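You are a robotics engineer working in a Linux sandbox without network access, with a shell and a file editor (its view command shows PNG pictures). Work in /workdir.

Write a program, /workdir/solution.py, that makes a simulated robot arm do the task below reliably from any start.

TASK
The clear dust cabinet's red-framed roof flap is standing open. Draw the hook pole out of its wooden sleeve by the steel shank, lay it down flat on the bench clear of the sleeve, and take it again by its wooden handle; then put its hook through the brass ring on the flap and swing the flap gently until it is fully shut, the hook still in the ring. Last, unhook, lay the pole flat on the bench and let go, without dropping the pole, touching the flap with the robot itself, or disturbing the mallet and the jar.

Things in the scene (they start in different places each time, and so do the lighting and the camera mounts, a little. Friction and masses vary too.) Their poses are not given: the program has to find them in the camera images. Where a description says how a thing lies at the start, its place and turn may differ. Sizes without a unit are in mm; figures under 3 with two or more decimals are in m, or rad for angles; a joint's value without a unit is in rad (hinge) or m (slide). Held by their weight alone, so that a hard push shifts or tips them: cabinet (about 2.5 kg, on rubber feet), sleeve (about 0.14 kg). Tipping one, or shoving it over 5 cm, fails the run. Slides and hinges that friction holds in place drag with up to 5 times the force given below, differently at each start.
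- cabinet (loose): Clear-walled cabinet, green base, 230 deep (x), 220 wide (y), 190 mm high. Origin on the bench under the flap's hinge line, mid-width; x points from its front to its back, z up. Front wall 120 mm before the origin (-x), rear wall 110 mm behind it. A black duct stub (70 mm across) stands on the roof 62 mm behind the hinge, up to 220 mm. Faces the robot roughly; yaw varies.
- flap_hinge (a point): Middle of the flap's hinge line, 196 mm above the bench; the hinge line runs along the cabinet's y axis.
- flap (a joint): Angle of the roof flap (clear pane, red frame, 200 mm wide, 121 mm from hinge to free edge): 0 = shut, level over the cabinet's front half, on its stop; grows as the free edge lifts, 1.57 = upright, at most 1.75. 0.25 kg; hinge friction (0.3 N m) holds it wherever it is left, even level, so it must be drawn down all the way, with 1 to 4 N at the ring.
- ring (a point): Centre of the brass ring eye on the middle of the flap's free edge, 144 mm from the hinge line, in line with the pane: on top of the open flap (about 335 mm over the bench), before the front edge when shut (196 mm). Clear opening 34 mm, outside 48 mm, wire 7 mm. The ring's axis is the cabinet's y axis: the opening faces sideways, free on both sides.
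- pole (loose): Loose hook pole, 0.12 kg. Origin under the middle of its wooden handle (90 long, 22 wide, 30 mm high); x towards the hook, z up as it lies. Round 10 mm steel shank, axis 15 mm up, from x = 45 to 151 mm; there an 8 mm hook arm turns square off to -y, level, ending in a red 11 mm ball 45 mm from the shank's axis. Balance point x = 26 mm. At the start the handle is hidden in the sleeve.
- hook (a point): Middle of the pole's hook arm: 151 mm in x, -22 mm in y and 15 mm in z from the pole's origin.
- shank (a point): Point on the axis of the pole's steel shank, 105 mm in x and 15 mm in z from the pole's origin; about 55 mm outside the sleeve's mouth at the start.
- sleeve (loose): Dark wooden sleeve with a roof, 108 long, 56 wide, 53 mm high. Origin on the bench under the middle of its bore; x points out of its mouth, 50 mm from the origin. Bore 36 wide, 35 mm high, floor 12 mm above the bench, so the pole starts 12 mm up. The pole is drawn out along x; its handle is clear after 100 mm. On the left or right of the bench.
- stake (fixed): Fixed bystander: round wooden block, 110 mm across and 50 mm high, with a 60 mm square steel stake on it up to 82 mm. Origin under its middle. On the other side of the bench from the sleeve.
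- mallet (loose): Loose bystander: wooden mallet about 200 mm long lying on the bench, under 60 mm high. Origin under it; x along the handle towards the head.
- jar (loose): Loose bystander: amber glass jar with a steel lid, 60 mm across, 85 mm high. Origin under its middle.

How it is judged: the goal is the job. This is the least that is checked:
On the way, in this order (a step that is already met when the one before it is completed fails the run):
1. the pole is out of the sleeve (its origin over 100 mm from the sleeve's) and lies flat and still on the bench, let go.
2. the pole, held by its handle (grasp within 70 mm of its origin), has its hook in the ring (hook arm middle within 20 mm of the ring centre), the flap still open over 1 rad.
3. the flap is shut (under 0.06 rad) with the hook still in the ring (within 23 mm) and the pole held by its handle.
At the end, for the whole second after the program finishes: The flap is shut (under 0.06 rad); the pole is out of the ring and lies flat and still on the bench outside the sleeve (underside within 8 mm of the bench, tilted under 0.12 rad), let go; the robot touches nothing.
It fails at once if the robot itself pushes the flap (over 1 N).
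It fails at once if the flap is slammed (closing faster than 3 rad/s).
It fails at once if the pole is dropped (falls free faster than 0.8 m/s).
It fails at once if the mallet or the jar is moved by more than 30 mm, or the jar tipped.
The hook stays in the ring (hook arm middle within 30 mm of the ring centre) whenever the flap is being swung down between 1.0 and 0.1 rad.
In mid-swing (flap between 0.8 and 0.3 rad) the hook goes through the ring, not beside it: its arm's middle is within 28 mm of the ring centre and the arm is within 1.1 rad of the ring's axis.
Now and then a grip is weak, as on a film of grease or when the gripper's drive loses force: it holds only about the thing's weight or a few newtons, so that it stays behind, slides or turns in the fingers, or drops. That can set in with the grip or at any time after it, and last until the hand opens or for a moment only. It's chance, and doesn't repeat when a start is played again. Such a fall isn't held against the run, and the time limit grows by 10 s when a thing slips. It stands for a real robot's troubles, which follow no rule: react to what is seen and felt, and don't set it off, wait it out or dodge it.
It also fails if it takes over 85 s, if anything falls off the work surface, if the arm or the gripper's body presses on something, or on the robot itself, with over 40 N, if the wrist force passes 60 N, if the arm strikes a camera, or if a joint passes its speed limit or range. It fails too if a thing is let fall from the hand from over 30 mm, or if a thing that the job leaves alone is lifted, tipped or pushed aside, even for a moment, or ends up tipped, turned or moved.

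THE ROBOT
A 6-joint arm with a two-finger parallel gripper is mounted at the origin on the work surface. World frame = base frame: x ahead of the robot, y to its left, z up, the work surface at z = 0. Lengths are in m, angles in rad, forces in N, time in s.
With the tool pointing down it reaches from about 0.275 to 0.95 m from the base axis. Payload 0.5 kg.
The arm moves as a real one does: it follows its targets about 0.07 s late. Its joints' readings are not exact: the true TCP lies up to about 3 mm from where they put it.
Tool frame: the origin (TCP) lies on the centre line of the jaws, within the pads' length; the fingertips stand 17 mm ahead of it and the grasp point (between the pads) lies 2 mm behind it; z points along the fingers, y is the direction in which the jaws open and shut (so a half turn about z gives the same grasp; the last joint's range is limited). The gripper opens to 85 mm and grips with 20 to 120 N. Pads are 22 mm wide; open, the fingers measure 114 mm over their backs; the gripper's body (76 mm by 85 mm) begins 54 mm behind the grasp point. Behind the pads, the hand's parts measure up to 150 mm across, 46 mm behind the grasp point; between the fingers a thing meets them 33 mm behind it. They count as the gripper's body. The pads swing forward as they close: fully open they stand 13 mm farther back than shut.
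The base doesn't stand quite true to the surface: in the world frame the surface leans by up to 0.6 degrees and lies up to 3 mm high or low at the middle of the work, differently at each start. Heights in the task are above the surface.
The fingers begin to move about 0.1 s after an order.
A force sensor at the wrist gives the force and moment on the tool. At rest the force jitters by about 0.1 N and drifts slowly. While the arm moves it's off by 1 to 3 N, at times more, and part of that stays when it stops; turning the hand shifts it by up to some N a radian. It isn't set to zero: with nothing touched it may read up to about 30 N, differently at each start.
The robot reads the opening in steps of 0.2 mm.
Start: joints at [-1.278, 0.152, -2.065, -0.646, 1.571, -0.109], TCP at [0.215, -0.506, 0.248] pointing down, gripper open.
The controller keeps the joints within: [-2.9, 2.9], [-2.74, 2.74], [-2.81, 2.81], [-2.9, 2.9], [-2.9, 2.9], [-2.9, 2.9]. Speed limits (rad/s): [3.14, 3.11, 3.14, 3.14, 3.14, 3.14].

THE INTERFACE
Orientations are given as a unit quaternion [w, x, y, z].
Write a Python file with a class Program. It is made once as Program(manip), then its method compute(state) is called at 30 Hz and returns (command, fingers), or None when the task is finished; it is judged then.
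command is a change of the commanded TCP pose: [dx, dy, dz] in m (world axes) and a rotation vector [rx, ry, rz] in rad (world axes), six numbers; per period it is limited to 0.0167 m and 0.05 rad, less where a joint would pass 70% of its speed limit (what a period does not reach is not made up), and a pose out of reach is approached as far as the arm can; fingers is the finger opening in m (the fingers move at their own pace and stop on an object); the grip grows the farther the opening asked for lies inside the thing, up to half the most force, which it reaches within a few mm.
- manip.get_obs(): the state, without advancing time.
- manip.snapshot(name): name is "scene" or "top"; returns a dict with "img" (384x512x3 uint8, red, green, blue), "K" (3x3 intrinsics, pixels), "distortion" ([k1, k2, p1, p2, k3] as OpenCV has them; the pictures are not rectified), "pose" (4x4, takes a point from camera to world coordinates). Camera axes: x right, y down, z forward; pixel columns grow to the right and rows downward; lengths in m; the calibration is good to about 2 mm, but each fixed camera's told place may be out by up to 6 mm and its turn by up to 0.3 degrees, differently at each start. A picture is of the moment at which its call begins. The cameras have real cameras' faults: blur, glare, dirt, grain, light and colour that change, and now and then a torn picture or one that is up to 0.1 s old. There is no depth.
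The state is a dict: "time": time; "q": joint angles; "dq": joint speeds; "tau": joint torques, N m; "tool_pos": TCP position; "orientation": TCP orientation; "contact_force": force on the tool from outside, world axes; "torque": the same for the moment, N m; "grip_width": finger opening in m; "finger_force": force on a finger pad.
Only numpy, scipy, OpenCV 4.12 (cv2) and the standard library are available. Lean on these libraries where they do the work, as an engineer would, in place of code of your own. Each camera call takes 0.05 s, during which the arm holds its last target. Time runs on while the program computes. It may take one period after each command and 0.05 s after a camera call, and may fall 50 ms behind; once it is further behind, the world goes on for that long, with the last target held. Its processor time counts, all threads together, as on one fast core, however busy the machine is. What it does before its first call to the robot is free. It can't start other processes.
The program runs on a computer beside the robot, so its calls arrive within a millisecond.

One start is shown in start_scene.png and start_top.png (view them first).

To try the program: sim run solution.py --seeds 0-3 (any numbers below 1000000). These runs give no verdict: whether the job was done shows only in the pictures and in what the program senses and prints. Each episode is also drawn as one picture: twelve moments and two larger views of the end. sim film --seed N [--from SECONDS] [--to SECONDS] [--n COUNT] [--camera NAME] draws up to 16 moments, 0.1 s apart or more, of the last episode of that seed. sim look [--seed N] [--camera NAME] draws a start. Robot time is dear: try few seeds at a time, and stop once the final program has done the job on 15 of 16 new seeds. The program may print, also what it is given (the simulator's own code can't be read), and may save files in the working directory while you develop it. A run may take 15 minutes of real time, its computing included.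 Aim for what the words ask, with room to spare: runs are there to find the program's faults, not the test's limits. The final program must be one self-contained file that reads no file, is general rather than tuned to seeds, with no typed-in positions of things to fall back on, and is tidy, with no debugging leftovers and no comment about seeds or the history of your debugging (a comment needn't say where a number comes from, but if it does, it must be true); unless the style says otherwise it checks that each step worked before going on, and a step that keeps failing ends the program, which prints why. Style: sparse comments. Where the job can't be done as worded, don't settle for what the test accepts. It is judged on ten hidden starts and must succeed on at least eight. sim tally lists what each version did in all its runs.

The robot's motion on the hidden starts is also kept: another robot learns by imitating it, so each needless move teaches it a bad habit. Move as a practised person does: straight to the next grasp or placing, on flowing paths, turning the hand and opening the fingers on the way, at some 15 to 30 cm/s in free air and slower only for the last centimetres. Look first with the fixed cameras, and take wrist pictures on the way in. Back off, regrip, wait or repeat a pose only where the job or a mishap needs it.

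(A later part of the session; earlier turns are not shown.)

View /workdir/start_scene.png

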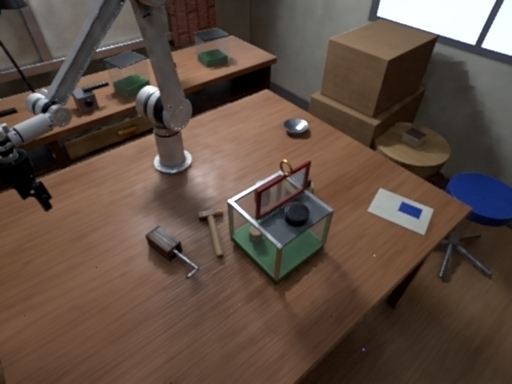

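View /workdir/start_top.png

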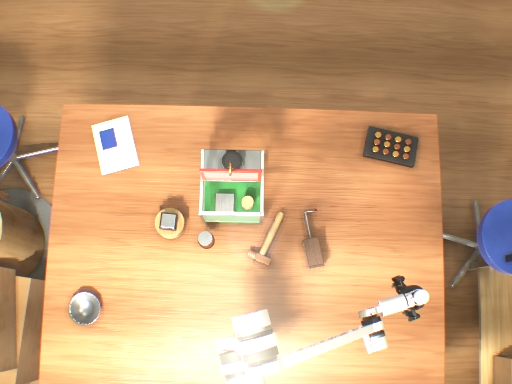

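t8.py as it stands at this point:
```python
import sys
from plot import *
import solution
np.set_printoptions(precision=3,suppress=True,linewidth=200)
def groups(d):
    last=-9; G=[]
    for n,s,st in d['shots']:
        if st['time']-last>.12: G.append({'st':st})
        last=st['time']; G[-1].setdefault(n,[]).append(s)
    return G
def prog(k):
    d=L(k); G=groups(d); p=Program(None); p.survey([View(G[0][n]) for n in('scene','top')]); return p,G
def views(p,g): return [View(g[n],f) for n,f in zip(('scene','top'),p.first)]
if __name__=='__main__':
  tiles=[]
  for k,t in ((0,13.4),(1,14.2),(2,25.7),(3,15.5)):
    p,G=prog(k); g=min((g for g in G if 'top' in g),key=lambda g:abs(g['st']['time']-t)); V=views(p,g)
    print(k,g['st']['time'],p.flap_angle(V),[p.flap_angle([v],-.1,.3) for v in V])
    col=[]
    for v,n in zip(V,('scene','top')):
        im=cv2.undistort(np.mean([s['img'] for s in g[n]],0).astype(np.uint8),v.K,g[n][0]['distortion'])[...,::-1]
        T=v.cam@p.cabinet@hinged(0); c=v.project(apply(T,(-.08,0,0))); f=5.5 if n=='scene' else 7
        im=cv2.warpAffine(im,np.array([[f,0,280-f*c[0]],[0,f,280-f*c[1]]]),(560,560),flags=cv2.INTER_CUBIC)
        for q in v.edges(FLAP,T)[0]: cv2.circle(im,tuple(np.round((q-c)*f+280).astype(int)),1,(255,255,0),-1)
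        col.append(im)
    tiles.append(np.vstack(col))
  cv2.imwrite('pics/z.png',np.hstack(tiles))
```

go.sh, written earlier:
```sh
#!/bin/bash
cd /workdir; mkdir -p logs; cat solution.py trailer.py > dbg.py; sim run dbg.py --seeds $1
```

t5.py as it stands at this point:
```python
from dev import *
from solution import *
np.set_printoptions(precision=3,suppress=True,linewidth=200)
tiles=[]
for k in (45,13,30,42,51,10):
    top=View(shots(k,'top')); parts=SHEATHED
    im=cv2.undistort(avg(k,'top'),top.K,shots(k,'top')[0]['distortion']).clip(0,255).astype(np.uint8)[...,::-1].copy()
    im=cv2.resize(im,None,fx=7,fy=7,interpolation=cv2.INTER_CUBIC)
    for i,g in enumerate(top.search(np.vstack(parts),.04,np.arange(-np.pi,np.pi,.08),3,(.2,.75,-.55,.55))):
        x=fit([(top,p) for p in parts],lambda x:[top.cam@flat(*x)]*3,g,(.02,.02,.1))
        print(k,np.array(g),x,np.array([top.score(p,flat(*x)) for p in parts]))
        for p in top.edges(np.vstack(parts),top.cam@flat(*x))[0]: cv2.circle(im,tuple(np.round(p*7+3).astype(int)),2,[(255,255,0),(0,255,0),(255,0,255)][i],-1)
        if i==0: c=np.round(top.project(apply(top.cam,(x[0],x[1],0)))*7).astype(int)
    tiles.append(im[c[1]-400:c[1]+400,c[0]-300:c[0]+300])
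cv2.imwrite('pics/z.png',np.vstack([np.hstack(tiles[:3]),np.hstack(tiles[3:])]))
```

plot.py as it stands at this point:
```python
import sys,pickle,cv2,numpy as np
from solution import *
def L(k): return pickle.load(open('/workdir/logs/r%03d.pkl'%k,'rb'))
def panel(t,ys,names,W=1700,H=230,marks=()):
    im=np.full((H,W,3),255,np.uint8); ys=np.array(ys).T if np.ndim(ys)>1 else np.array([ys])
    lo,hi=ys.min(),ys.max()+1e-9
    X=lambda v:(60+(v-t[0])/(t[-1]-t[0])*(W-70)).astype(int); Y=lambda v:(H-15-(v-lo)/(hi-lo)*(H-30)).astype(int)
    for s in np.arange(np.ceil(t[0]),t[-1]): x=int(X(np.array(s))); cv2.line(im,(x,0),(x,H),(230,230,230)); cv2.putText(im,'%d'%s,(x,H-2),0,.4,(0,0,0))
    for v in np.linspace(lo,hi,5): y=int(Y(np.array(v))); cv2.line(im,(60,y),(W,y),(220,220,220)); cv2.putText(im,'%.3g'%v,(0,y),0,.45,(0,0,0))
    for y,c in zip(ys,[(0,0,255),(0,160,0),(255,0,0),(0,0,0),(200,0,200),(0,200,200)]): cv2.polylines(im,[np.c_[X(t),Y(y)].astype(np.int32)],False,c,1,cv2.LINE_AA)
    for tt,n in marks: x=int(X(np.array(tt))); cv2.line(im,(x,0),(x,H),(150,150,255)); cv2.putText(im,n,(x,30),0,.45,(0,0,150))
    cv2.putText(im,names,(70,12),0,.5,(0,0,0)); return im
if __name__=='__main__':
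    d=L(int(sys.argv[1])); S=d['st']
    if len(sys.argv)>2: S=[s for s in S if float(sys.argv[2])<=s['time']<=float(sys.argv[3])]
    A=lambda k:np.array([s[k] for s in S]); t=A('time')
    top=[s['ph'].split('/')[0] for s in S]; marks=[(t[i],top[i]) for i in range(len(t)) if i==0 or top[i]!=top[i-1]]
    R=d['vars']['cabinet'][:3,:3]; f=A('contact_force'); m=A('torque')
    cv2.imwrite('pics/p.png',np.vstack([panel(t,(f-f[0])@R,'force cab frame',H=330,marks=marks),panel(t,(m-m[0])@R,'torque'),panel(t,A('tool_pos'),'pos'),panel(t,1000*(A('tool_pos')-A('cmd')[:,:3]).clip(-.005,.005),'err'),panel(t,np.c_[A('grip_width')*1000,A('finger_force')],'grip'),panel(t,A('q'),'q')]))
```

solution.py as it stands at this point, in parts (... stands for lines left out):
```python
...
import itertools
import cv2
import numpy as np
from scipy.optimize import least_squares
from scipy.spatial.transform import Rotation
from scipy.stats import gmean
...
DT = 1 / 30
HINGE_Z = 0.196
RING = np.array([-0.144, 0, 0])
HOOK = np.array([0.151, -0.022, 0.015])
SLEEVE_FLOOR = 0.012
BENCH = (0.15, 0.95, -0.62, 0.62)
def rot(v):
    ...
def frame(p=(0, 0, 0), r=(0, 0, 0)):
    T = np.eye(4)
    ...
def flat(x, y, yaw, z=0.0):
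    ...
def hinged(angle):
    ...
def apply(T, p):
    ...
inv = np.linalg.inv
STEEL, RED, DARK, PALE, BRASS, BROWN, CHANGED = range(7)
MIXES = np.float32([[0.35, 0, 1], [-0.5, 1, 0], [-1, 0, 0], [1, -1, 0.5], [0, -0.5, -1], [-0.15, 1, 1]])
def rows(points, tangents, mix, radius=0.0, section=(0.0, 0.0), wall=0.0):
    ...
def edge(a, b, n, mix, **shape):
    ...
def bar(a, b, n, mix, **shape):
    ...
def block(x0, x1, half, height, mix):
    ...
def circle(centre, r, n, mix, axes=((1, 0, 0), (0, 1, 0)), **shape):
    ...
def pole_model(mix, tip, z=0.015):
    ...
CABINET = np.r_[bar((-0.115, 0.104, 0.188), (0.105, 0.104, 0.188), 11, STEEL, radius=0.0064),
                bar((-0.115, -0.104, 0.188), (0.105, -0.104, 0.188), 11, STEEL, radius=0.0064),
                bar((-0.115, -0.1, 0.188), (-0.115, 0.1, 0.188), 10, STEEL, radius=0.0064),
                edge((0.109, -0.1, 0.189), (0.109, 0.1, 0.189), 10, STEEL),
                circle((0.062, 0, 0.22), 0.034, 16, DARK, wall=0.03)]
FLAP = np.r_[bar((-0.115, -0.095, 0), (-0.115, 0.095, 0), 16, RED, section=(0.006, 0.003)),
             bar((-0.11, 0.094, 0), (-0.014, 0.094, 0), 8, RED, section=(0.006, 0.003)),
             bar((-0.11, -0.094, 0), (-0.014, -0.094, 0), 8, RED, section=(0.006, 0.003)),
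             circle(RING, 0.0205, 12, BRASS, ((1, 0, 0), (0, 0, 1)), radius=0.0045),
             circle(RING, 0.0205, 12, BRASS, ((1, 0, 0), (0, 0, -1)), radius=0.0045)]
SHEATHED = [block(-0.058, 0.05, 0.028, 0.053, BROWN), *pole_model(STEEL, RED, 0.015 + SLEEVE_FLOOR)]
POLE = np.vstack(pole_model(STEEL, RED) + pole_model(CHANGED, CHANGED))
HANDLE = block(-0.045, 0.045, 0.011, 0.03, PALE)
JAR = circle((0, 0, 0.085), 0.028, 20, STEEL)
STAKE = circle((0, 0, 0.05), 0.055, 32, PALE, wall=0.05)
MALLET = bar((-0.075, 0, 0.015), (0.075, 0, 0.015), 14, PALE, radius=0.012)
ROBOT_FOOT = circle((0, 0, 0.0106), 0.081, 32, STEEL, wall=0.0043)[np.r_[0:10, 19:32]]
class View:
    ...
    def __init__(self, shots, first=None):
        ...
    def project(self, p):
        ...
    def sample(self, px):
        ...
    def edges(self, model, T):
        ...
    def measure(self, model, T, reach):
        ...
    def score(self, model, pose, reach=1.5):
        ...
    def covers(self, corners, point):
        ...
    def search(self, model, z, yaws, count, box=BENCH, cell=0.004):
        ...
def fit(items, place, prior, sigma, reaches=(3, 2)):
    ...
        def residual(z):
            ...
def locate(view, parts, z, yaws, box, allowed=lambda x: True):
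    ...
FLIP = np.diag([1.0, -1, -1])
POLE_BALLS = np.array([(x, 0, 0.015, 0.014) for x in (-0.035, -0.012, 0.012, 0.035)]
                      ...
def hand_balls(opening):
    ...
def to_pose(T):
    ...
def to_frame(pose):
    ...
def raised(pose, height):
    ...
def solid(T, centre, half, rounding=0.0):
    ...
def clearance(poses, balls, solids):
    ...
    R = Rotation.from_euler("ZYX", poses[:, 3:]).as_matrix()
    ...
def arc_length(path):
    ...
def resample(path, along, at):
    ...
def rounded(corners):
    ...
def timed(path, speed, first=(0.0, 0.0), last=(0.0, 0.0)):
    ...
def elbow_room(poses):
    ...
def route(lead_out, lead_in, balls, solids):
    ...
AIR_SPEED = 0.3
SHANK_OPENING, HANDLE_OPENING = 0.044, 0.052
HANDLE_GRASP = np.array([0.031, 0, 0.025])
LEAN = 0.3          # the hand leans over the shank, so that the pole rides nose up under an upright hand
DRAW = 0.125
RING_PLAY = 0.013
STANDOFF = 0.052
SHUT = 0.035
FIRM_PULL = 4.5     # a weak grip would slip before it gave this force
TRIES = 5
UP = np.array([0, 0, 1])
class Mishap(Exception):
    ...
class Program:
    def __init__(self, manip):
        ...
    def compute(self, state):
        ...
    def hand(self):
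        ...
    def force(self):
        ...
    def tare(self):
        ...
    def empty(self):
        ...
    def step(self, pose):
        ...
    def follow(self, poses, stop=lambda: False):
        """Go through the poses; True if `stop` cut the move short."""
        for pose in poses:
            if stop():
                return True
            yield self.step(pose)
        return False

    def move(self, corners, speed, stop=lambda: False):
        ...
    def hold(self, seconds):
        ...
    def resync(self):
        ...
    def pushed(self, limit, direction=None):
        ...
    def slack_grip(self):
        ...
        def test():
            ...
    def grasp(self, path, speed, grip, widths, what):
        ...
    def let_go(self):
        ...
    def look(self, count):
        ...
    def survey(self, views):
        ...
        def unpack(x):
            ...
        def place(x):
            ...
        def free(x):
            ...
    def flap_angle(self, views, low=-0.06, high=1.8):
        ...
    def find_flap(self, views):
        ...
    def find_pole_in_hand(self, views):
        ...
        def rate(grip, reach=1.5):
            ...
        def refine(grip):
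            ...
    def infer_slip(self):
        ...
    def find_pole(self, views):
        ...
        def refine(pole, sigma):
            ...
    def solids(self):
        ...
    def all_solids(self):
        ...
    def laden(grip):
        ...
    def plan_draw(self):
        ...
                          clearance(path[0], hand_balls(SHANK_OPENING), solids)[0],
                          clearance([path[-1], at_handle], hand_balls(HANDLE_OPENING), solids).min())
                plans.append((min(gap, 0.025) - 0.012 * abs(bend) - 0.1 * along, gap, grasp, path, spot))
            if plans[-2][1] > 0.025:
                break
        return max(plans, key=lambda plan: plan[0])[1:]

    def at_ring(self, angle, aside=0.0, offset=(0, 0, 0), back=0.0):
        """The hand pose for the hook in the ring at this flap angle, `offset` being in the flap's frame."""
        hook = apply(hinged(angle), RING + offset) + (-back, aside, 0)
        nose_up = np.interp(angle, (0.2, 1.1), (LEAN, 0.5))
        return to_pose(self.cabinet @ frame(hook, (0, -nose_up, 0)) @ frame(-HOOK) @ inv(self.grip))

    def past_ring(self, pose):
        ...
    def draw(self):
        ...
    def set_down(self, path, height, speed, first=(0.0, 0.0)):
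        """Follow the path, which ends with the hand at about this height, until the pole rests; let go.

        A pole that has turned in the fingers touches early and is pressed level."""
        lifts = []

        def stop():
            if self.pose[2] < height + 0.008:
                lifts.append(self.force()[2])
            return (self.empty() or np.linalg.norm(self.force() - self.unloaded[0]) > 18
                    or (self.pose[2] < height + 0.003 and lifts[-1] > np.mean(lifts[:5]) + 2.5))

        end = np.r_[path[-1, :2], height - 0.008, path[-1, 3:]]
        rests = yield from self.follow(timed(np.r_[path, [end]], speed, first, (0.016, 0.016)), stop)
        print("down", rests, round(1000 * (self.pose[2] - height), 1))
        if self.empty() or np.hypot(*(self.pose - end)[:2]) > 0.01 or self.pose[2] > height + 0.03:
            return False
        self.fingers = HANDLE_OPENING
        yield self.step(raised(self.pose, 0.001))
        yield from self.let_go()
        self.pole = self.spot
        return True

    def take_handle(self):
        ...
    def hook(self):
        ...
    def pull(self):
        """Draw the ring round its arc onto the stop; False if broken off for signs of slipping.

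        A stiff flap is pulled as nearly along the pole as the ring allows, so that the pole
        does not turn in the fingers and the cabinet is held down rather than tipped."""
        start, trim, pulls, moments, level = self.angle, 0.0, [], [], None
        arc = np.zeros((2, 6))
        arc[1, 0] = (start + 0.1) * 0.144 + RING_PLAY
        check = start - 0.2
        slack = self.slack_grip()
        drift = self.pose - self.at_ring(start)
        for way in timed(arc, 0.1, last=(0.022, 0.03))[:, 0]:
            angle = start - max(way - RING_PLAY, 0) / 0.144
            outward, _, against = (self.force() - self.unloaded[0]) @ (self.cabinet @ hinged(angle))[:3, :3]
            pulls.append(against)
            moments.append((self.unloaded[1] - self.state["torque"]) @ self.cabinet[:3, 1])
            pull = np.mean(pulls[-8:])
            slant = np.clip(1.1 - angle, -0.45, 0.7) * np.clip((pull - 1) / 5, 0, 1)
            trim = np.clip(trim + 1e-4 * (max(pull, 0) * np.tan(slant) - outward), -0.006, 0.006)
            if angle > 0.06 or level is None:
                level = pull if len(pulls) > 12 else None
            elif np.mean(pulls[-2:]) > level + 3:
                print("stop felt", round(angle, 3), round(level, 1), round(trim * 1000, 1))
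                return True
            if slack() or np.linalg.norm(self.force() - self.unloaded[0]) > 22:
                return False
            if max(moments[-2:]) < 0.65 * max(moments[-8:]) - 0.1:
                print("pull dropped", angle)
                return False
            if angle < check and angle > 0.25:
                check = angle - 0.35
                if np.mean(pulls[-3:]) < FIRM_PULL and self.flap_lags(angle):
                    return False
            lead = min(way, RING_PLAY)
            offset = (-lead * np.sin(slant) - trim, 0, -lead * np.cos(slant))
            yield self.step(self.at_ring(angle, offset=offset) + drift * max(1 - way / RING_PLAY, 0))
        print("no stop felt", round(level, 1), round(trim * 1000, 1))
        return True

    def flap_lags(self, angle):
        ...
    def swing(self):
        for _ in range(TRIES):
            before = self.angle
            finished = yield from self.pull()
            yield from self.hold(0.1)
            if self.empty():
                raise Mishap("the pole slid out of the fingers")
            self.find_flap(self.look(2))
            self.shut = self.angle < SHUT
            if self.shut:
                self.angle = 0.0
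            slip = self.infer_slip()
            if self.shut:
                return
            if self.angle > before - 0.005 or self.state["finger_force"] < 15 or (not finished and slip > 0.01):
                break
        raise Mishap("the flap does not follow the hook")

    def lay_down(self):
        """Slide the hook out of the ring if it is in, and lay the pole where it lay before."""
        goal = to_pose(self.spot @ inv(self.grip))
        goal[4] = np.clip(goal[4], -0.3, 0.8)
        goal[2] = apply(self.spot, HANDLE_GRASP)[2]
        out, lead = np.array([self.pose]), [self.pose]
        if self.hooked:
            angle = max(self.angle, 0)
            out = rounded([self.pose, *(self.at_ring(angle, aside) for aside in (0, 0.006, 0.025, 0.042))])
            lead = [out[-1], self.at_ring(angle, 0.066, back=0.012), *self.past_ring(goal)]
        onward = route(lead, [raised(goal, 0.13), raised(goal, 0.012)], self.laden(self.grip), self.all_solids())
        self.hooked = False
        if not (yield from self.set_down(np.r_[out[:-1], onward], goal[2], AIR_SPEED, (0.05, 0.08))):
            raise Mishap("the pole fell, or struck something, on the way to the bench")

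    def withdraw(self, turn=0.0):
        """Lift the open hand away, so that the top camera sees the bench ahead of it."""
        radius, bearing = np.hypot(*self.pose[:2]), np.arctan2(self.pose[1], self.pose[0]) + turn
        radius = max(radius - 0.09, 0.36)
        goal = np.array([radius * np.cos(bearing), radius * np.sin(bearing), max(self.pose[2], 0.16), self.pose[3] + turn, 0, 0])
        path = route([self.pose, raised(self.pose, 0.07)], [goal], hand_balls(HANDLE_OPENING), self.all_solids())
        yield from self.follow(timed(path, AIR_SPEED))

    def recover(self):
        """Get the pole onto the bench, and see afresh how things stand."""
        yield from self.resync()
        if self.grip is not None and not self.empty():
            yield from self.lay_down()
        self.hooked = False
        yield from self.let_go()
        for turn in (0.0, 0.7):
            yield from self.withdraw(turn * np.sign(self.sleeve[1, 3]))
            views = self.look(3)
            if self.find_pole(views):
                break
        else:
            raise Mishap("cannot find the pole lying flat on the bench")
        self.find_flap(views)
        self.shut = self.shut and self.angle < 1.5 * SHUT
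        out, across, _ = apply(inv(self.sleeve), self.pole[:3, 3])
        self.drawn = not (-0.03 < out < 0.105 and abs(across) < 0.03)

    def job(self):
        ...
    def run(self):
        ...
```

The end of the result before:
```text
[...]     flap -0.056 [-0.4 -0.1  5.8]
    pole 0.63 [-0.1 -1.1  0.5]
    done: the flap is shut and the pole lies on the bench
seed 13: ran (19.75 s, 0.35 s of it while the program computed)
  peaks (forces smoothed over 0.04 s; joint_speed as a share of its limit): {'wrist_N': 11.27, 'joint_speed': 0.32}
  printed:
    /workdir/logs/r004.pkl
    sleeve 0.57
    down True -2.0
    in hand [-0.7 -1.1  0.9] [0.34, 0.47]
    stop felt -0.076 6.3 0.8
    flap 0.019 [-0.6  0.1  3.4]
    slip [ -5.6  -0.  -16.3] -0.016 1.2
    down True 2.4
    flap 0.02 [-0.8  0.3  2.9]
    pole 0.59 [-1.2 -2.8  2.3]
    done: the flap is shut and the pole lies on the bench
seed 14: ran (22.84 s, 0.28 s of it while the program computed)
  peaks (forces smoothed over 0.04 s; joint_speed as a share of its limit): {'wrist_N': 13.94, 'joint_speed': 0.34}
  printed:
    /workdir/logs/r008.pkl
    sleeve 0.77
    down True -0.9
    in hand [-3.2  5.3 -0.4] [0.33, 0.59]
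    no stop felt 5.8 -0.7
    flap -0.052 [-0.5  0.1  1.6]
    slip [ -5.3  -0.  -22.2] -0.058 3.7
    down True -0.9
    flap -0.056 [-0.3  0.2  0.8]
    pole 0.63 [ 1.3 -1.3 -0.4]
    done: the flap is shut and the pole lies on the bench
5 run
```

```bash
cd /workdir; sed -i "s|top=\[s\['ph'\].split('/')\[0\] for s in S\]|top=['/'.join(s['ph'].split('/')[1:2]) for s in S]|" plot.py; python3 plot.py 8; cat > t9.py <<'E'
from t8 import *
import io,contextlib
names=dict(free_a=slice(0,16),free_b=slice(16,32),L_a=slice(32,40),L_b=slice(40,48),R_a=slice(48,56),R_b=slice(56,64),ring_a=slice(64,76),ring_b=slice(76,88))
tiles=[]
for k in (0,1,3,4,5,6,7,8):
    d=L(k); G=groups(d); p=Program(None)
    with contextlib.redirect_stdout(io.StringIO()):
        try: p.survey([View(G[0][n][-(2 if k==7 else 3):]) for n in('scene','top')])
        except Mishap: continue
    g=G[-1]; V=views(p,g)
    print(k,'%.3f'%p.flap_angle(V))
    for v in V:
        sh,n,w=v.measure(FLAP,v.cam@p.cabinet@hinged(0),2.5)
        print('   ',' '.join('%s %5.2f/%.1f'%(nm,(sh[s]*w[s]).sum()/(w[s].sum()+1e-6),w[s].mean()) for nm,s in names.items()))
    v=V[0]; im=cv2.undistort(g['scene'][0]['img'],v.K,g['scene'][0]['distortion'])[...,::-1]
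    T=v.cam@p.cabinet@hinged(0); c=v.project(apply(T,(-.08,0,0))); f=6.5
    im=cv2.warpAffine(im,np.array([[f,0,280-f*c[0]],[0,f,280-f*c[1]]]),(560,560),flags=cv2.INTER_CUBIC)
    for q in v.edges(FLAP,T)[0]: cv2.circle(im,tuple(np.round((q-c)*f+280).astype(int)),1,(255,255,0),-1)
    tiles.append(im)
while len(tiles)<8: tiles.append(0*im)
cv2.imwrite('pics/z.png',np.vstack([np.hstack(tiles[:4]),np.hstack(tiles[4:])]))
E
python3 t9.py
```

View /workdir/pics/p.png

View /workdir/pics/z.png

```text
0 -0.019
    free_a -0.04/0.7 free_b  0.83/0.6 L_a  0.53/0.7 L_b -0.72/0.4 R_a  1.03/0.7 R_b -0.29/0.7 ring_a -0.48/0.2 ring_b -0.49/0.3
    free_a -0.41/1.0 free_b  0.66/1.0 L_a -0.24/1.0 L_b -0.00/0.9 R_a  0.49/0.9 R_b -0.67/1.0 ring_a  0.09/0.6 ring_b  0.17/0.6
1 0.002
    free_a -0.12/0.7 free_b -0.17/0.3 L_a -0.63/0.8 L_b  0.43/0.6 R_a  1.07/0.8 R_b  0.11/0.6 ring_a -1.21/0.3 ring_b  0.69/0.1
    free_a -0.15/1.0 free_b -0.06/1.0 L_a -0.35/1.0 L_b -0.09/1.0 R_a  0.13/0.9 R_b -0.49/1.0 ring_a -0.14/0.7 ring_b -0.67/0.7
3 -0.027
    free_a  0.34/0.6 free_b  0.23/0.5 L_a  1.03/0.5 L_b -1.32/0.9 R_a  0.52/0.8 R_b -0.23/0.7 ring_a -0.35/0.2 ring_b  0.25/0.1
    free_a -0.17/0.9 free_b  0.12/0.9 L_a -0.34/1.0 L_b -0.12/0.9 R_a  0.16/0.9 R_b -0.46/1.0 ring_a  0.05/0.5 ring_b -0.62/0.5
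4 0.020
    free_a -1.01/0.6 free_b  0.89/0.3 L_a  0.12/0.7 L_b -0.29/0.7 R_a -0.21/0.9 R_b  0.43/0.5 ring_a  0.63/0.3 ring_b  1.39/0.1
    free_a  0.02/0.9 free_b  0.32/0.9 L_a -0.33/0.9 L_b -0.04/0.9 R_a -0.04/0.9 R_b -0.33/0.9 ring_a  0.02/0.5 ring_b  0.37/0.5
5 0.009
    free_a -0.14/0.7 free_b  0.65/0.5 L_a -0.40/0.7 L_b  0.31/0.7 R_a -0.21/0.8 R_b  0.04/0.6 ring_a -1.86/0.4 ring_b  0.75/0.4
    free_a -0.02/1.0 free_b  0.21/1.0 L_a -0.42/1.0 L_b -0.07/1.0 R_a -0.36/1.0 R_b -0.16/1.0 ring_a  0.02/0.7 ring_b  0.26/0.8
6 -0.056
    free_a  0.69/0.6 free_b -0.94/0.7 L_a  1.22/0.7 L_b -1.22/0.9 R_a  0.07/0.9 R_b  0.67/0.5 ring_a -0.36/0.1 ring_b  0.36/0.2
    free_a -0.43/1.0 free_b -0.40/1.0 L_a -0.45/1.0 L_b -0.01/1.0 R_a  0.18/1.0 R_b -0.17/1.0 ring_a -0.79/0.9 ring_b  0.43/0.8
8 -0.056
    free_a  0.58/0.3 free_b -1.55/0.2 L_a  0.58/0.6 L_b -0.87/0.2 R_a  1.18/0.8 R_b -1.47/0.6 ring_a -0.35/0.3 ring_b  1.69/0.1
    free_a -0.35/0.9 free_b  0.37/1.0 L_a -0.16/1.0 L_b -0.12/0.9 R_a  0.72/0.9 R_b -0.64/1.0 ring_a  0.46/0.6 ring_b -0.19/0.6
```

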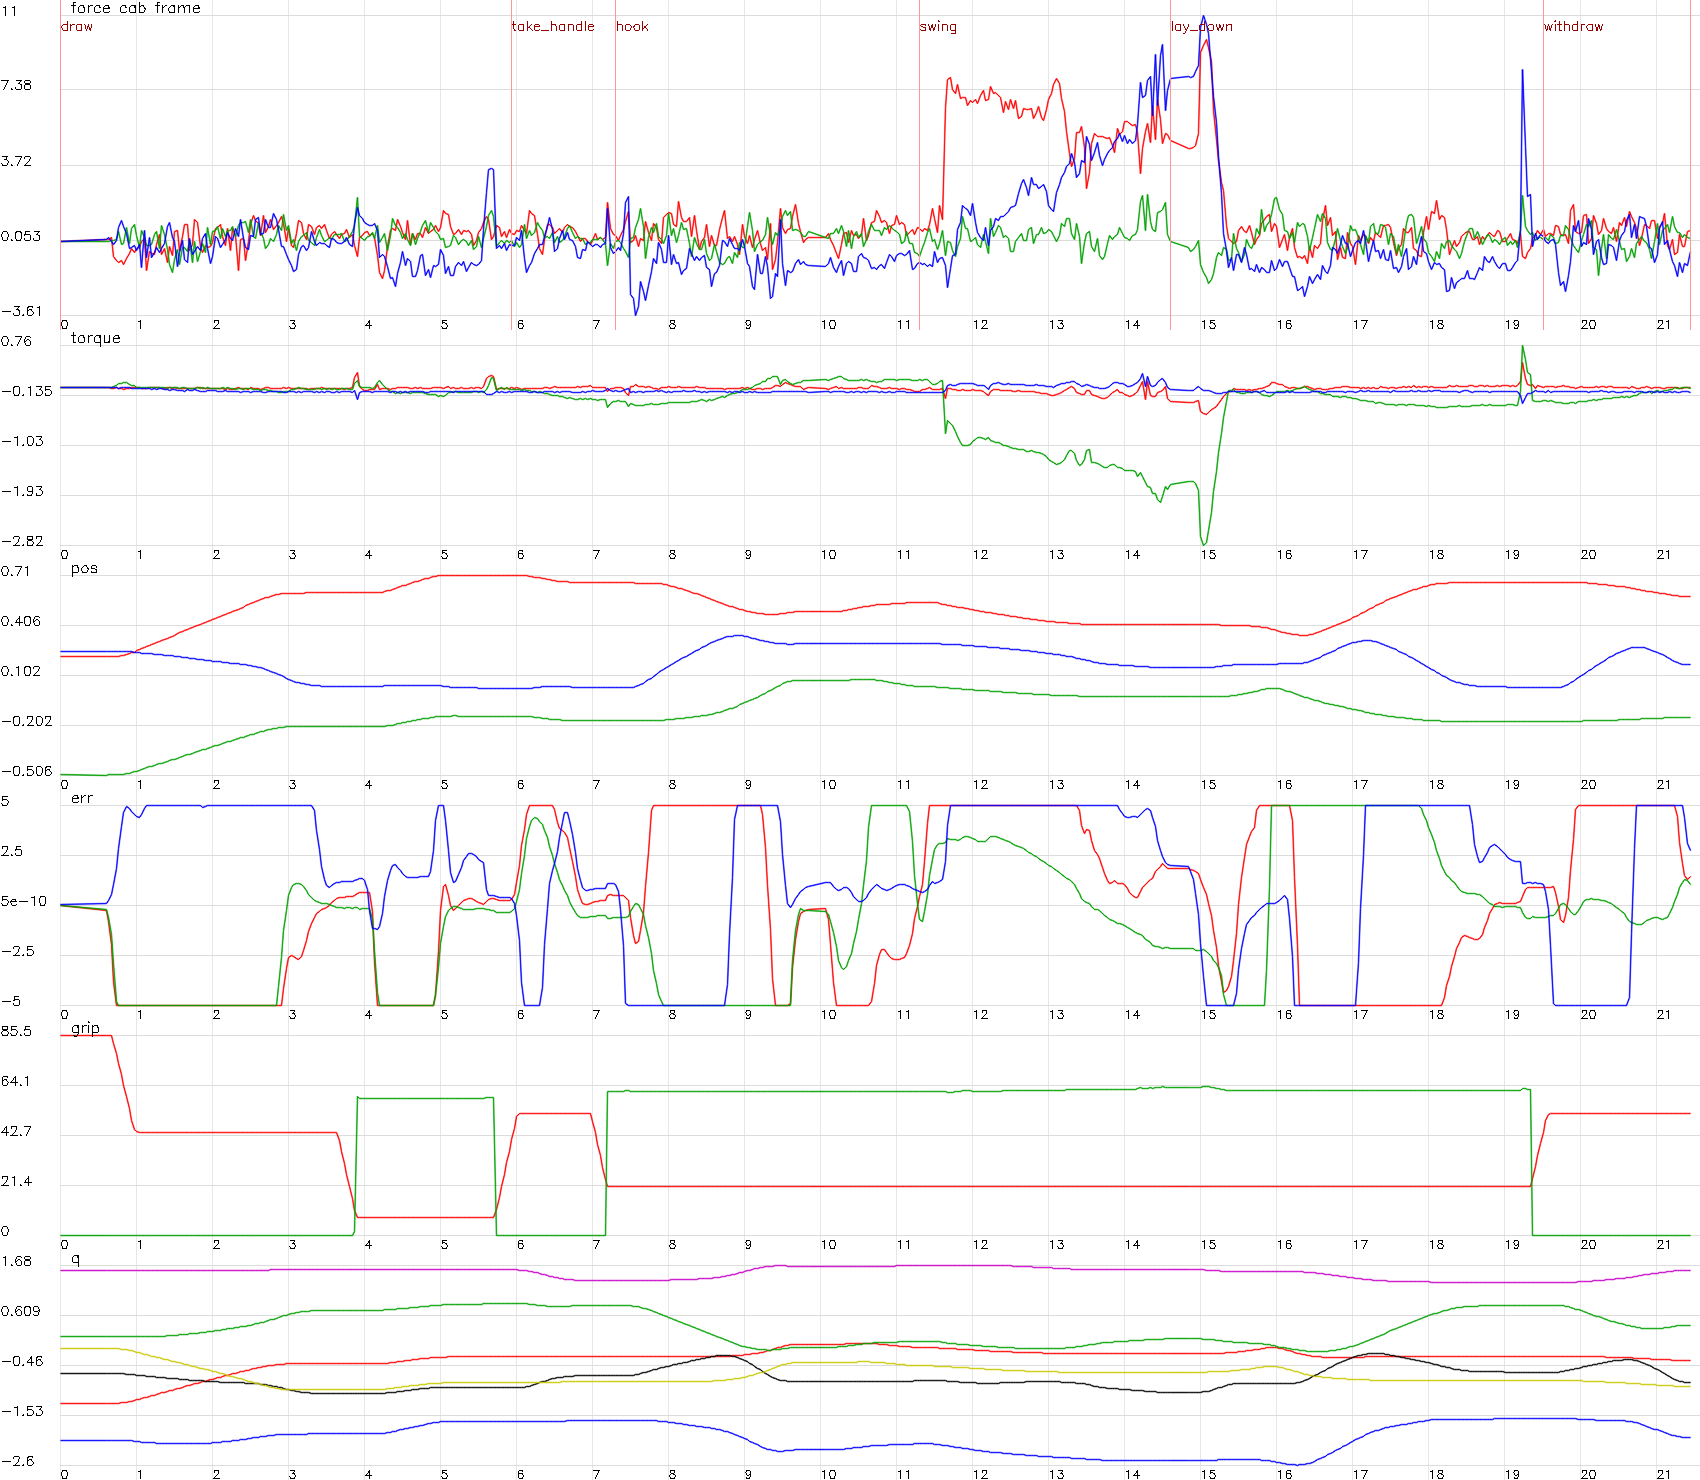

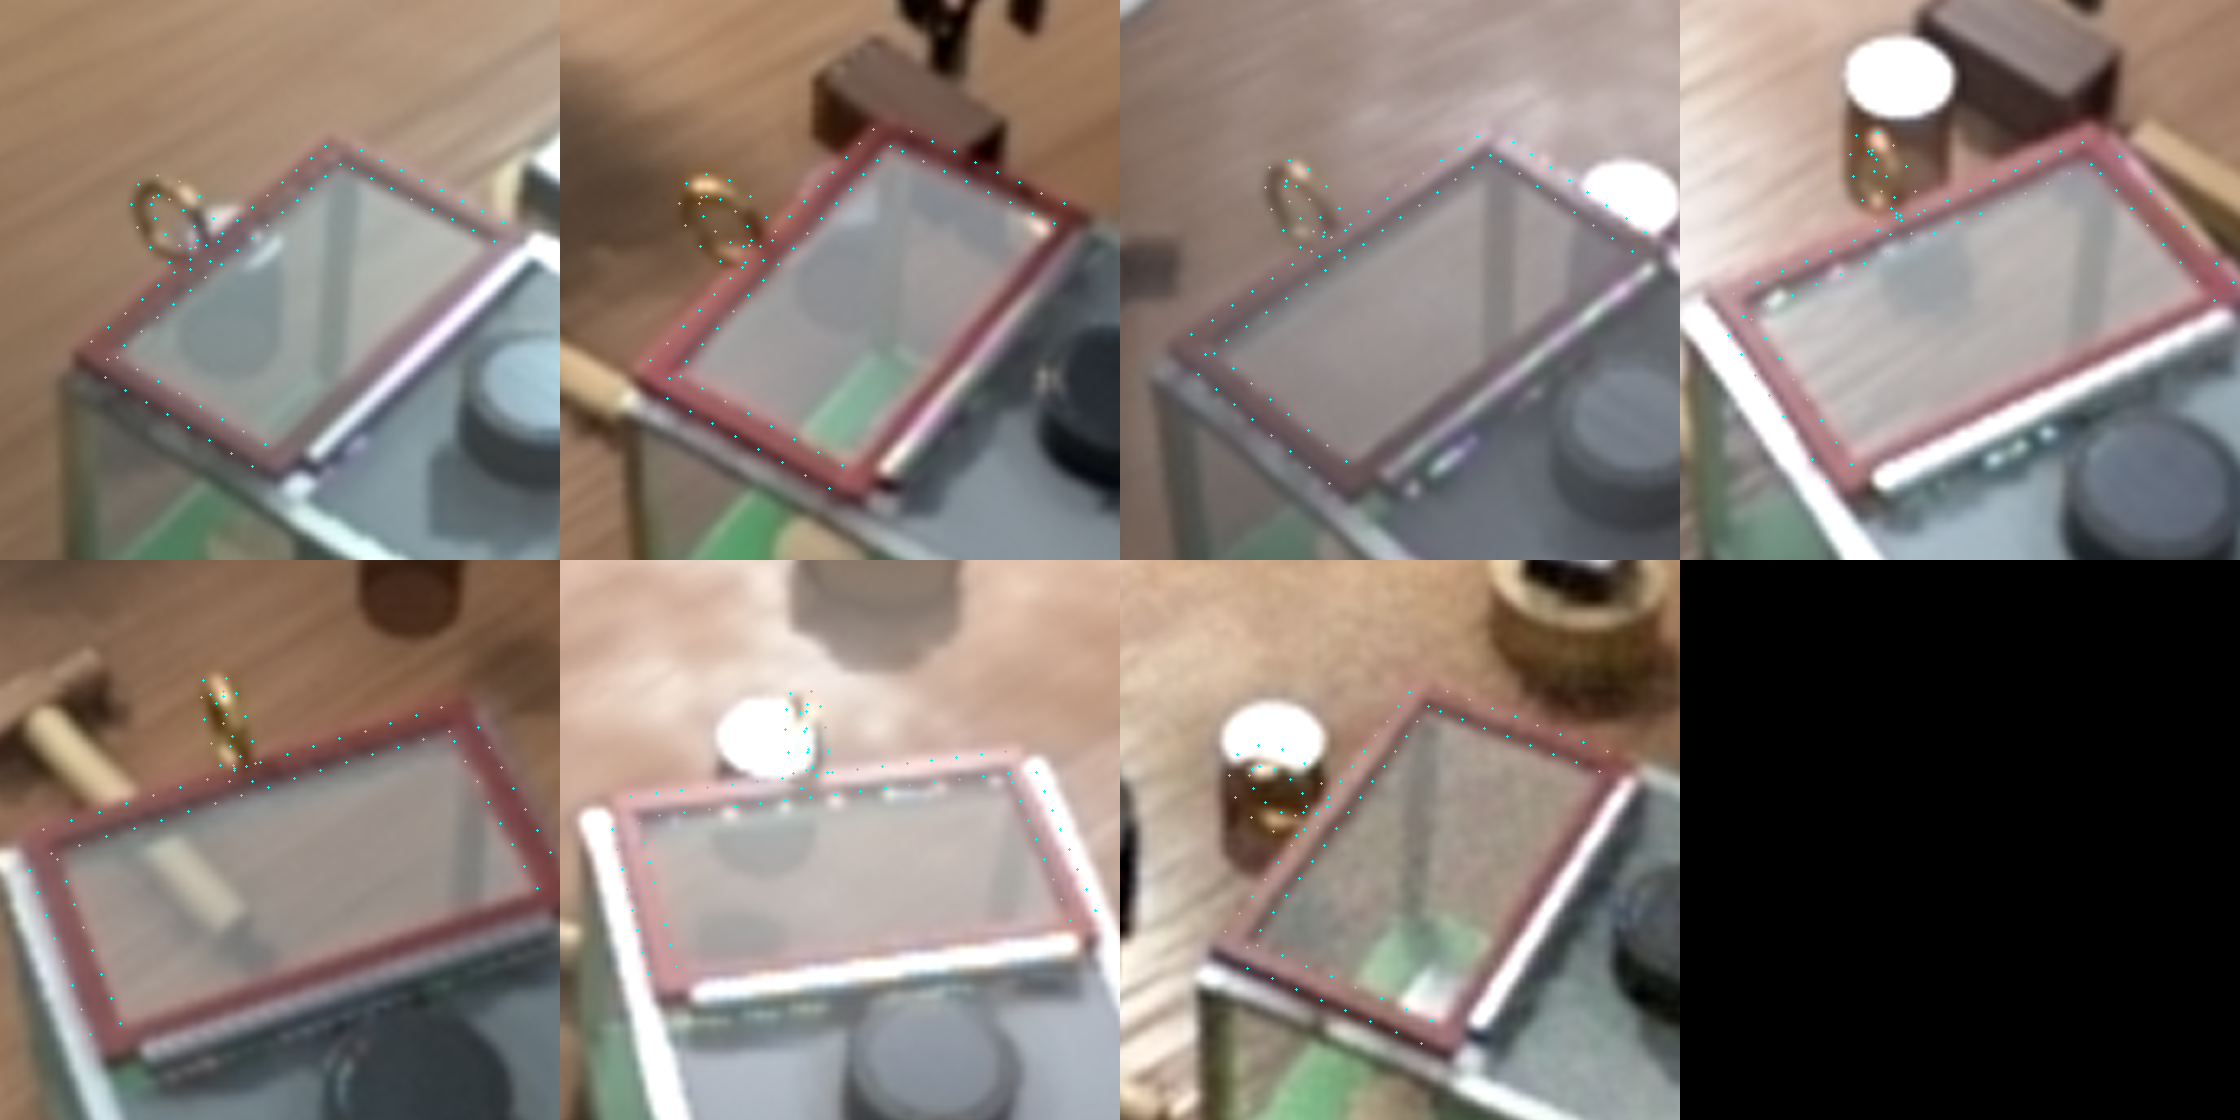

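```bash
cd /workdir; cat > t9.py <<'E'
from t8 import *
import io,contextlib,solution
D={k:groups(L(k)) for k in (0,1,3,4,5,6,8)}
for w in ([-.5,1,0],[-.2,1,0],[0,1,0],[.1,1,0],[0,1,-.3],[0,1,-.6],[-.1,1,-.3],[0,1,.3],[0,1,-1]):
  solution.MIXES[RED]=w; out=[];op=[]
  for k,G in D.items():
    p=Program(None)
    with contextlib.redirect_stdout(io.StringIO()): p.survey([View(G[0][n]) for n in('scene','top')])
    G2=[g for g in G if 'top' in g]
    out.append([p.flap_angle(views(p,g),-.06,.3) for g in G2[-2:]]); op.append(p.angle)
  out=np.array(out); print(w,'mean %.3f sd %.3f'%(out.mean(),out.std()),out.ravel(),np.array(op))
E
python3 t9.py
```

```text
[-0.5, 1, 0] mean -0.018 sd 0.027 [-0.021 -0.019 -0.002  0.002 -0.051 -0.027  0.019  0.02   0.013  0.009 -0.023 -0.056 -0.052 -0.056] [1.383 1.277 1.238 1.27  1.47  1.396 1.508]
[-0.2, 1, 0] mean -0.014 sd 0.022 [-0.022 -0.02  -0.003  0.001 -0.027 -0.024  0.015  0.016  0.012  0.009 -0.021 -0.029 -0.049 -0.055] [1.382 1.275 1.236 1.269 1.469 1.396 1.507]
[0, 1, 0] mean -0.013 sd 0.019 [-0.03  -0.027 -0.003  0.005 -0.024 -0.021  0.009  0.011  0.011  0.01  -0.019 -0.024 -0.04  -0.046] [1.381 1.282 1.232 1.269 1.468 1.397 1.506]
[0.1, 1, 0] mean -0.010 sd 0.020 [-0.04  -0.035  0.007  0.006 -0.006 -0.004  0.009  0.011  0.009  0.01  -0.02  -0.019 -0.026 -0.046] [1.38  1.282 1.229 1.286 1.467 1.399 1.506]
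[0, 1, -0.3] mean -0.008 sd 0.019 [-0.025 -0.021  0.007  0.008 -0.007 -0.004  0.009  0.011  0.015  0.013 -0.017 -0.022 -0.037 -0.044] [1.381 1.283 1.232 1.272 1.469 1.398 1.506]
[0, 1, -0.6] mean -0.008 sd 0.020 [-0.023 -0.02   0.008  0.003 -0.016 -0.003  0.015  0.016  0.018  0.016 -0.015 -0.02  -0.035 -0.049] [1.364 1.284 1.232 1.295 1.468 1.398 1.506]
[-0.1, 1, -0.3] mean -0.011 sd 0.021 [-0.022 -0.019 -0.001  0.007 -0.022 -0.02   0.013  0.014  0.015  0.013 -0.019 -0.024 -0.039 -0.052] [1.381 1.283 1.234 1.272 1.469 1.397 1.506]
[0, 1, 0.3] mean -0.017 sd 0.021 [-0.037 -0.035  0.005 -0.007 -0.03  -0.013  0.01   0.01   0.005  0.005 -0.023 -0.027 -0.043 -0.055] [1.382 1.278 1.231 1.262 1.468 1.396 1.507]
[0, 1, -1] mean -0.004 sd 0.021 [-0.022  0.003  0.009  0.01  -0.013 -0.002  0.02   0.018  0.02   0.017 -0.013 -0.018 -0.034 -0.047] [1.367 1.284 1.232 1.296 1.469 1.398 1.506]
```

```bash
cd /workdir; python3 - <<'E'
s=open('solution.py').read()
def rep(a,b):
    global s
    assert s.count(a)==1,(a,s.count(a)); s=s.replace(a,b)
def between(a,b,new):
    global s
    i=s.index(a); j=s.index(b,i); s=s[:i]+new+s[j:]
rep("[-0.5, 1, 0]","[0, 1, -0.3]")
rep('''    def at_ring(self, angle, aside=0.0, offset=(0, 0, 0), back=0.0):''','''    def at_ring(self, angle, aside=0.0, offset=(0, 0, 0), back=0.0, nose_up=None):''')
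rep('''        nose_up = np.interp(angle, (0.2, 1.1), (LEAN, 0.5))
''','''        if nose_up is None:
            nose_up = np.interp(angle, (0.2, 1.1), (LEAN, 0.5))
''')
rep('''            angle = max(self.angle, 0)
            out = rounded([self.pose, *(self.at_ring(angle, aside) for aside in (0, 0.006, 0.025, 0.042))])
            lead = [out[-1], self.at_ring(angle, 0.066, back=0.012), *self.past_ring(goal)]
''','''            angle, nose_up = max(self.angle, 0), np.arcsin((inv(self.cabinet) @ self.hand() @ self.grip)[2, 0])
            out = rounded([self.pose, *(self.at_ring(angle, aside, nose_up=nose_up) for aside in (0, 0.006, 0.025, 0.042))])
            lead = [out[-1], self.at_ring(angle, 0.066, back=0.012, nose_up=nose_up), *self.past_ring(goal)]
''')
between("    def withdraw","    def recover",'''    def withdraw(self, turn=0.0):
        """Lift the open hand up and back, and round the base by `turn`, to uncover the bench under it."""
        goal = to_pose(flat(0, 0, turn) @ flat(*self.pose[:2], self.pose[3], max(self.pose[2], 0.15)) @ frame((-0.08, 0, 0)))
        goal[:2] *= max(0.36 / np.hypot(*goal[:2]), 1)
        path = route([self.pose, raised(self.pose, 0.06)], [goal], hand_balls(HANDLE_OPENING), self.all_solids())
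        yield from self.follow(timed(path, AIR_SPEED))

''')
rep('''        """Draw the ring round its arc onto the stop; False if broken off for signs of slipping.
''','''        """Draw the ring round its arc; returns how that ended: "stop", "end" or "slip".
''')
rep('''round(trim * 1000, 1))
                return True''','''round(trim * 1000, 1))
                return "stop"''')
rep('''> 22:
                return False''','''> 22:
                return "slip"''')
rep('''angle)
                return False''','''angle)
                return "slip"''')
rep('''self.flap_lags(angle):
                    return False''','''self.flap_lags(angle):
                    return "slip"''')
rep('''round(trim * 1000, 1))
        return True''','''round(trim * 1000, 1))
        return "end"''')
rep("finished = yield","ending = yield")
rep("            self.shut = self.angle < SHUT\n","            stuck = self.angle > before - 0.005\n            self.shut = self.angle < (SHUT if ending == \"stop\" or stuck else SHUT / 2)\n")
rep('''if self.angle > before - 0.005 or self.state["finger_force"] < 15 or (not finished and slip > 0.01):''','''if stuck or self.state["finger_force"] < 15 or (ending == "slip" and slip > 0.01):''')
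open('solution.py','w').write(s)
E
./go.sh 100-107 | grep -v drawn
```

```text
seed 100: ran (23.47 s, 0.48 s of it while the program computed)
  peaks (forces smoothed over 0.04 s; joint_speed as a share of its limit): {'wrist_N': 6.52, 'joint_speed': 0.35}
  printed:
    /workdir/logs/r010.pkl
    sleeve 0.66
    down True -0.9
    wide 0.31 0.33
    in hand [ 2.  -5.8 -1.4] [0.22, 0.39]
    lag 0.04 0.051
    lag 0.11 0.041
    lag 0.144 0.042
    flap 0.709 [-0.5  0.1  1.5]
    slip [ -0.6  -0.  -13.1] 0.0 0.0
    lag 0.127 0.051
    flap 0.536 [-0.3  0.1  0.1]
    slip [ -4.5  -0.  -12.9] 0.0 0.0
    lag 0.162 0.05
    flap 0.338 [-0.4  0.2 -0.6]
    slip [ -4.3  -0.  -12.2] 0.0 0.0
    stop felt -0.048 2.5 0.2
    flap 0.021 [-0.3  0.1  1.3]
    slip [ -1.5   0.  -15.7] -0.006 0.2
    down True -0.6
    flap 0.017 [-0.   0.1  2.2]
    pole 0.65 [-1.7  1.  -1.2]
    done: the flap is shut and the pole lies on the bench
seed 101: ran (21.02 s, 0.52 s of it while the program computed)
  peaks (forces smoothed over 0.04 s; joint_speed as a share of its limit): {'wrist_N': 11.37, 'joint_speed': 0.38}
  printed:
    /workdir/logs/r009.pkl
    sleeve 0.79
    down True 0.0
    wide 0.34 0.34
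    in hand [ 0.2  1.1 -2.3] [0.32, 0.37]
    no stop felt 5.9 -0.8
    flap 0.012 [-0.1  0.2  2.4]
    slip [ -4.8   0.  -23.4] -0.066 3.7
    down True -0.9
    flap 0.017 [0.1 0.  3.4]
    pole 0.69 [-1.4 -2.7 -0.2]
    done: the flap is shut and the pole lies on the bench
seed 102: ran (8.62 s, 0.52 s of it while the program computed)
  peaks (forces smoothed over 0.04 s; joint_speed as a share of its limit): {'wrist_N': 1.84, 'joint_speed': 0.2}
  printed:
    /workdir/logs/r011.pkl
    sleeve 0.81
    0.0 s: there is no room to draw the pole
    pole 0.49 [-2.3  4.1  0.1]
    flap 1.536 [0.  0.4 2.4]
    1.9 s: there is no room to draw the pole
    pole 0.51 [-0.1  0.1  0. ]
    flap 1.536 [0.  0.3 1.5]
    3.6 s: there is no room to draw the pole
    pole 0.49 [-0.1  0.2  0. ]
    flap 1.537 [0.  0.3 1.8]
    5.3 s: there is no room to draw the pole
    pole 0.5 [ 0.1 -0.  -0. ]
    flap 1.537 [0.  0.3 1.6]
    6.9 s: there is no room to draw the pole
    giving up: the steps keep failing
seed 103: ran (24.94 s, 0.34 s of it while the program computed)
  peaks (forces smoothed over 0.04 s; joint_speed as a share of its limit): {'wrist_N': 21.99, 'joint_speed': 0.32}
  printed:
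    /workdir/logs/r012.pkl
    sleeve 0.77
    3.5 s: the fingers closed to 0 mm, which is not the shank
    pole 0.41 [-1.1 -7.  -1.4]
    flap 1.591 [0.  0.  0.9]
    down True 0.5
    in hand [0.1 4.2 6.5] [0.49, 0.27]
    lag 0.024 0.036
    lag -0.008 0.041
    lag 0.037 0.032
    lag 0.122 0.043
    flap 0.231 [-1.1  0.1  0.4]
    slip [ -5.1   0.  -16.2] -0.011 1.4
    stop felt 0.003 2.0 0.1
    flap 0.023 [ 0.1  0.2 -1.1]
    slip [ -4.6   0.  -16.8] -0.017 1.2
    down True -0.3
    flap 0.017 [ 0.1  0.1 -1.6]
    pole 0.56 [-7.2 -2.7 -1.1]
    done: the flap is shut and the pole lies on the bench
seed 104: ran (20.76 s, 0.23 s of it while the program computed)
  peaks (forces smoothed over 0.04 s; joint_speed as a share of its limit): {'wrist_N': 9.91, 'joint_speed': 0.3}
  printed:
    /workdir/logs/r013.pkl
    sleeve 0.7
    down True -0.4
    in hand [-1.1 -2.1  0.1] [0.26, 0.54]
    stop felt -0.083 5.5 -1.1
    flap -0.003 [0.  0.2 1.2]
    slip [ -4.7   0.  -19.3] -0.036 2.3
    down True -0.2
    flap -0.006 [0.1 0.1 0.9]
    pole 0.62 [-2.1  1.3 -0.5]
    done: the flap is shut and the pole lies on the bench
seed 105: ran (21.36 s, 0.33 s of it while the program computed)
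  peaks (forces smoothed over 0.04 s; joint_speed as a share of its limit): {'wrist_N': 10.47, 'joint_speed': 0.3}
  printed:
    /workdir/logs/r014.pkl
    sleeve 0.61
    down True -0.9
    wide 0.3 0.35
    in hand [-4.2  3.3 -1. ] [0.17, 0.42]
    stop felt -0.051 5.8 2.1
    flap -0.006 [-0.2  0.1  2.1]
    slip [ -8.   -0.  -13.3] -0.003 0.4
    down True 1.8
    flap 0.001 [-0.2  0.   2.7]
    pole 0.56 [4.  1.6 0.3]
    done: the flap is shut and the pole lies on the bench
seed 106: ran (26.43 s, 0.4 s of it while the program computed)
  peaks (forces smoothed over 0.04 s; joint_speed as a share of its limit): {'wrist_N': 8.73, 'joint_speed': 0.44}
  printed:
    /workdir/logs/r015.pkl
    sleeve 0.8
    down True -0.9
    8.1 s: the grip failed, or the pole struck something, on the way to the ring
    pole 0.57 [-2.7  0.9 -1.5]
    flap 1.649 [-0.1 -0.1  0.8]
    in hand [-0.1  0.3  4.1] [0.31, 0.47]
    stop felt -0.023 4.5 -1.0
    flap -0.002 [-0.2 -0.3 -0.7]
    slip [ -4.6   0.  -14.4] -0.001 0.1
    down True -1.6
    flap -0.009 [-0.1 -0.2 -1.2]
    pole 0.56 [-1.4  1.6 -1.4]
    done: the flap is shut and the pole lies on the bench
seed 107: ran (30.23 s, 0.47 s of it while the program computed)
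  peaks (forces smoothed over 0.04 s; joint_speed as a share of its limit): {'wrist_N': 15.59, 'joint_speed': 0.4}
  printed:
    /workdir/logs/r016.pkl
    sleeve 0.7
    down True 1.6
    wide 0.25 0.36
    in hand [-19.9  -3.4   0.3] [0.28, 0.44]
    10.1 s: the pole has slipped in the fingers
    down True 0.3
    pole 0.66 [1.3 1.7 0.6]
    flap 1.451 [-0.2 -0.2  2. ]
    in hand [-0.8 -4.  -2.1] [0.33, 0.49]
    stop felt -0.093 5.5 -1.1
    flap 0.012 [-0.1 -0.1  2.1]
    slip [ -4.9   0.  -22.4] -0.059 3.4
    down True 1.1
    flap 0.002 [-0.1 -0.1  0.9]
    pole 0.65 [-1.   2.6  1.1]
    done: the flap is shut and the pole lies on the bench
8 run
```

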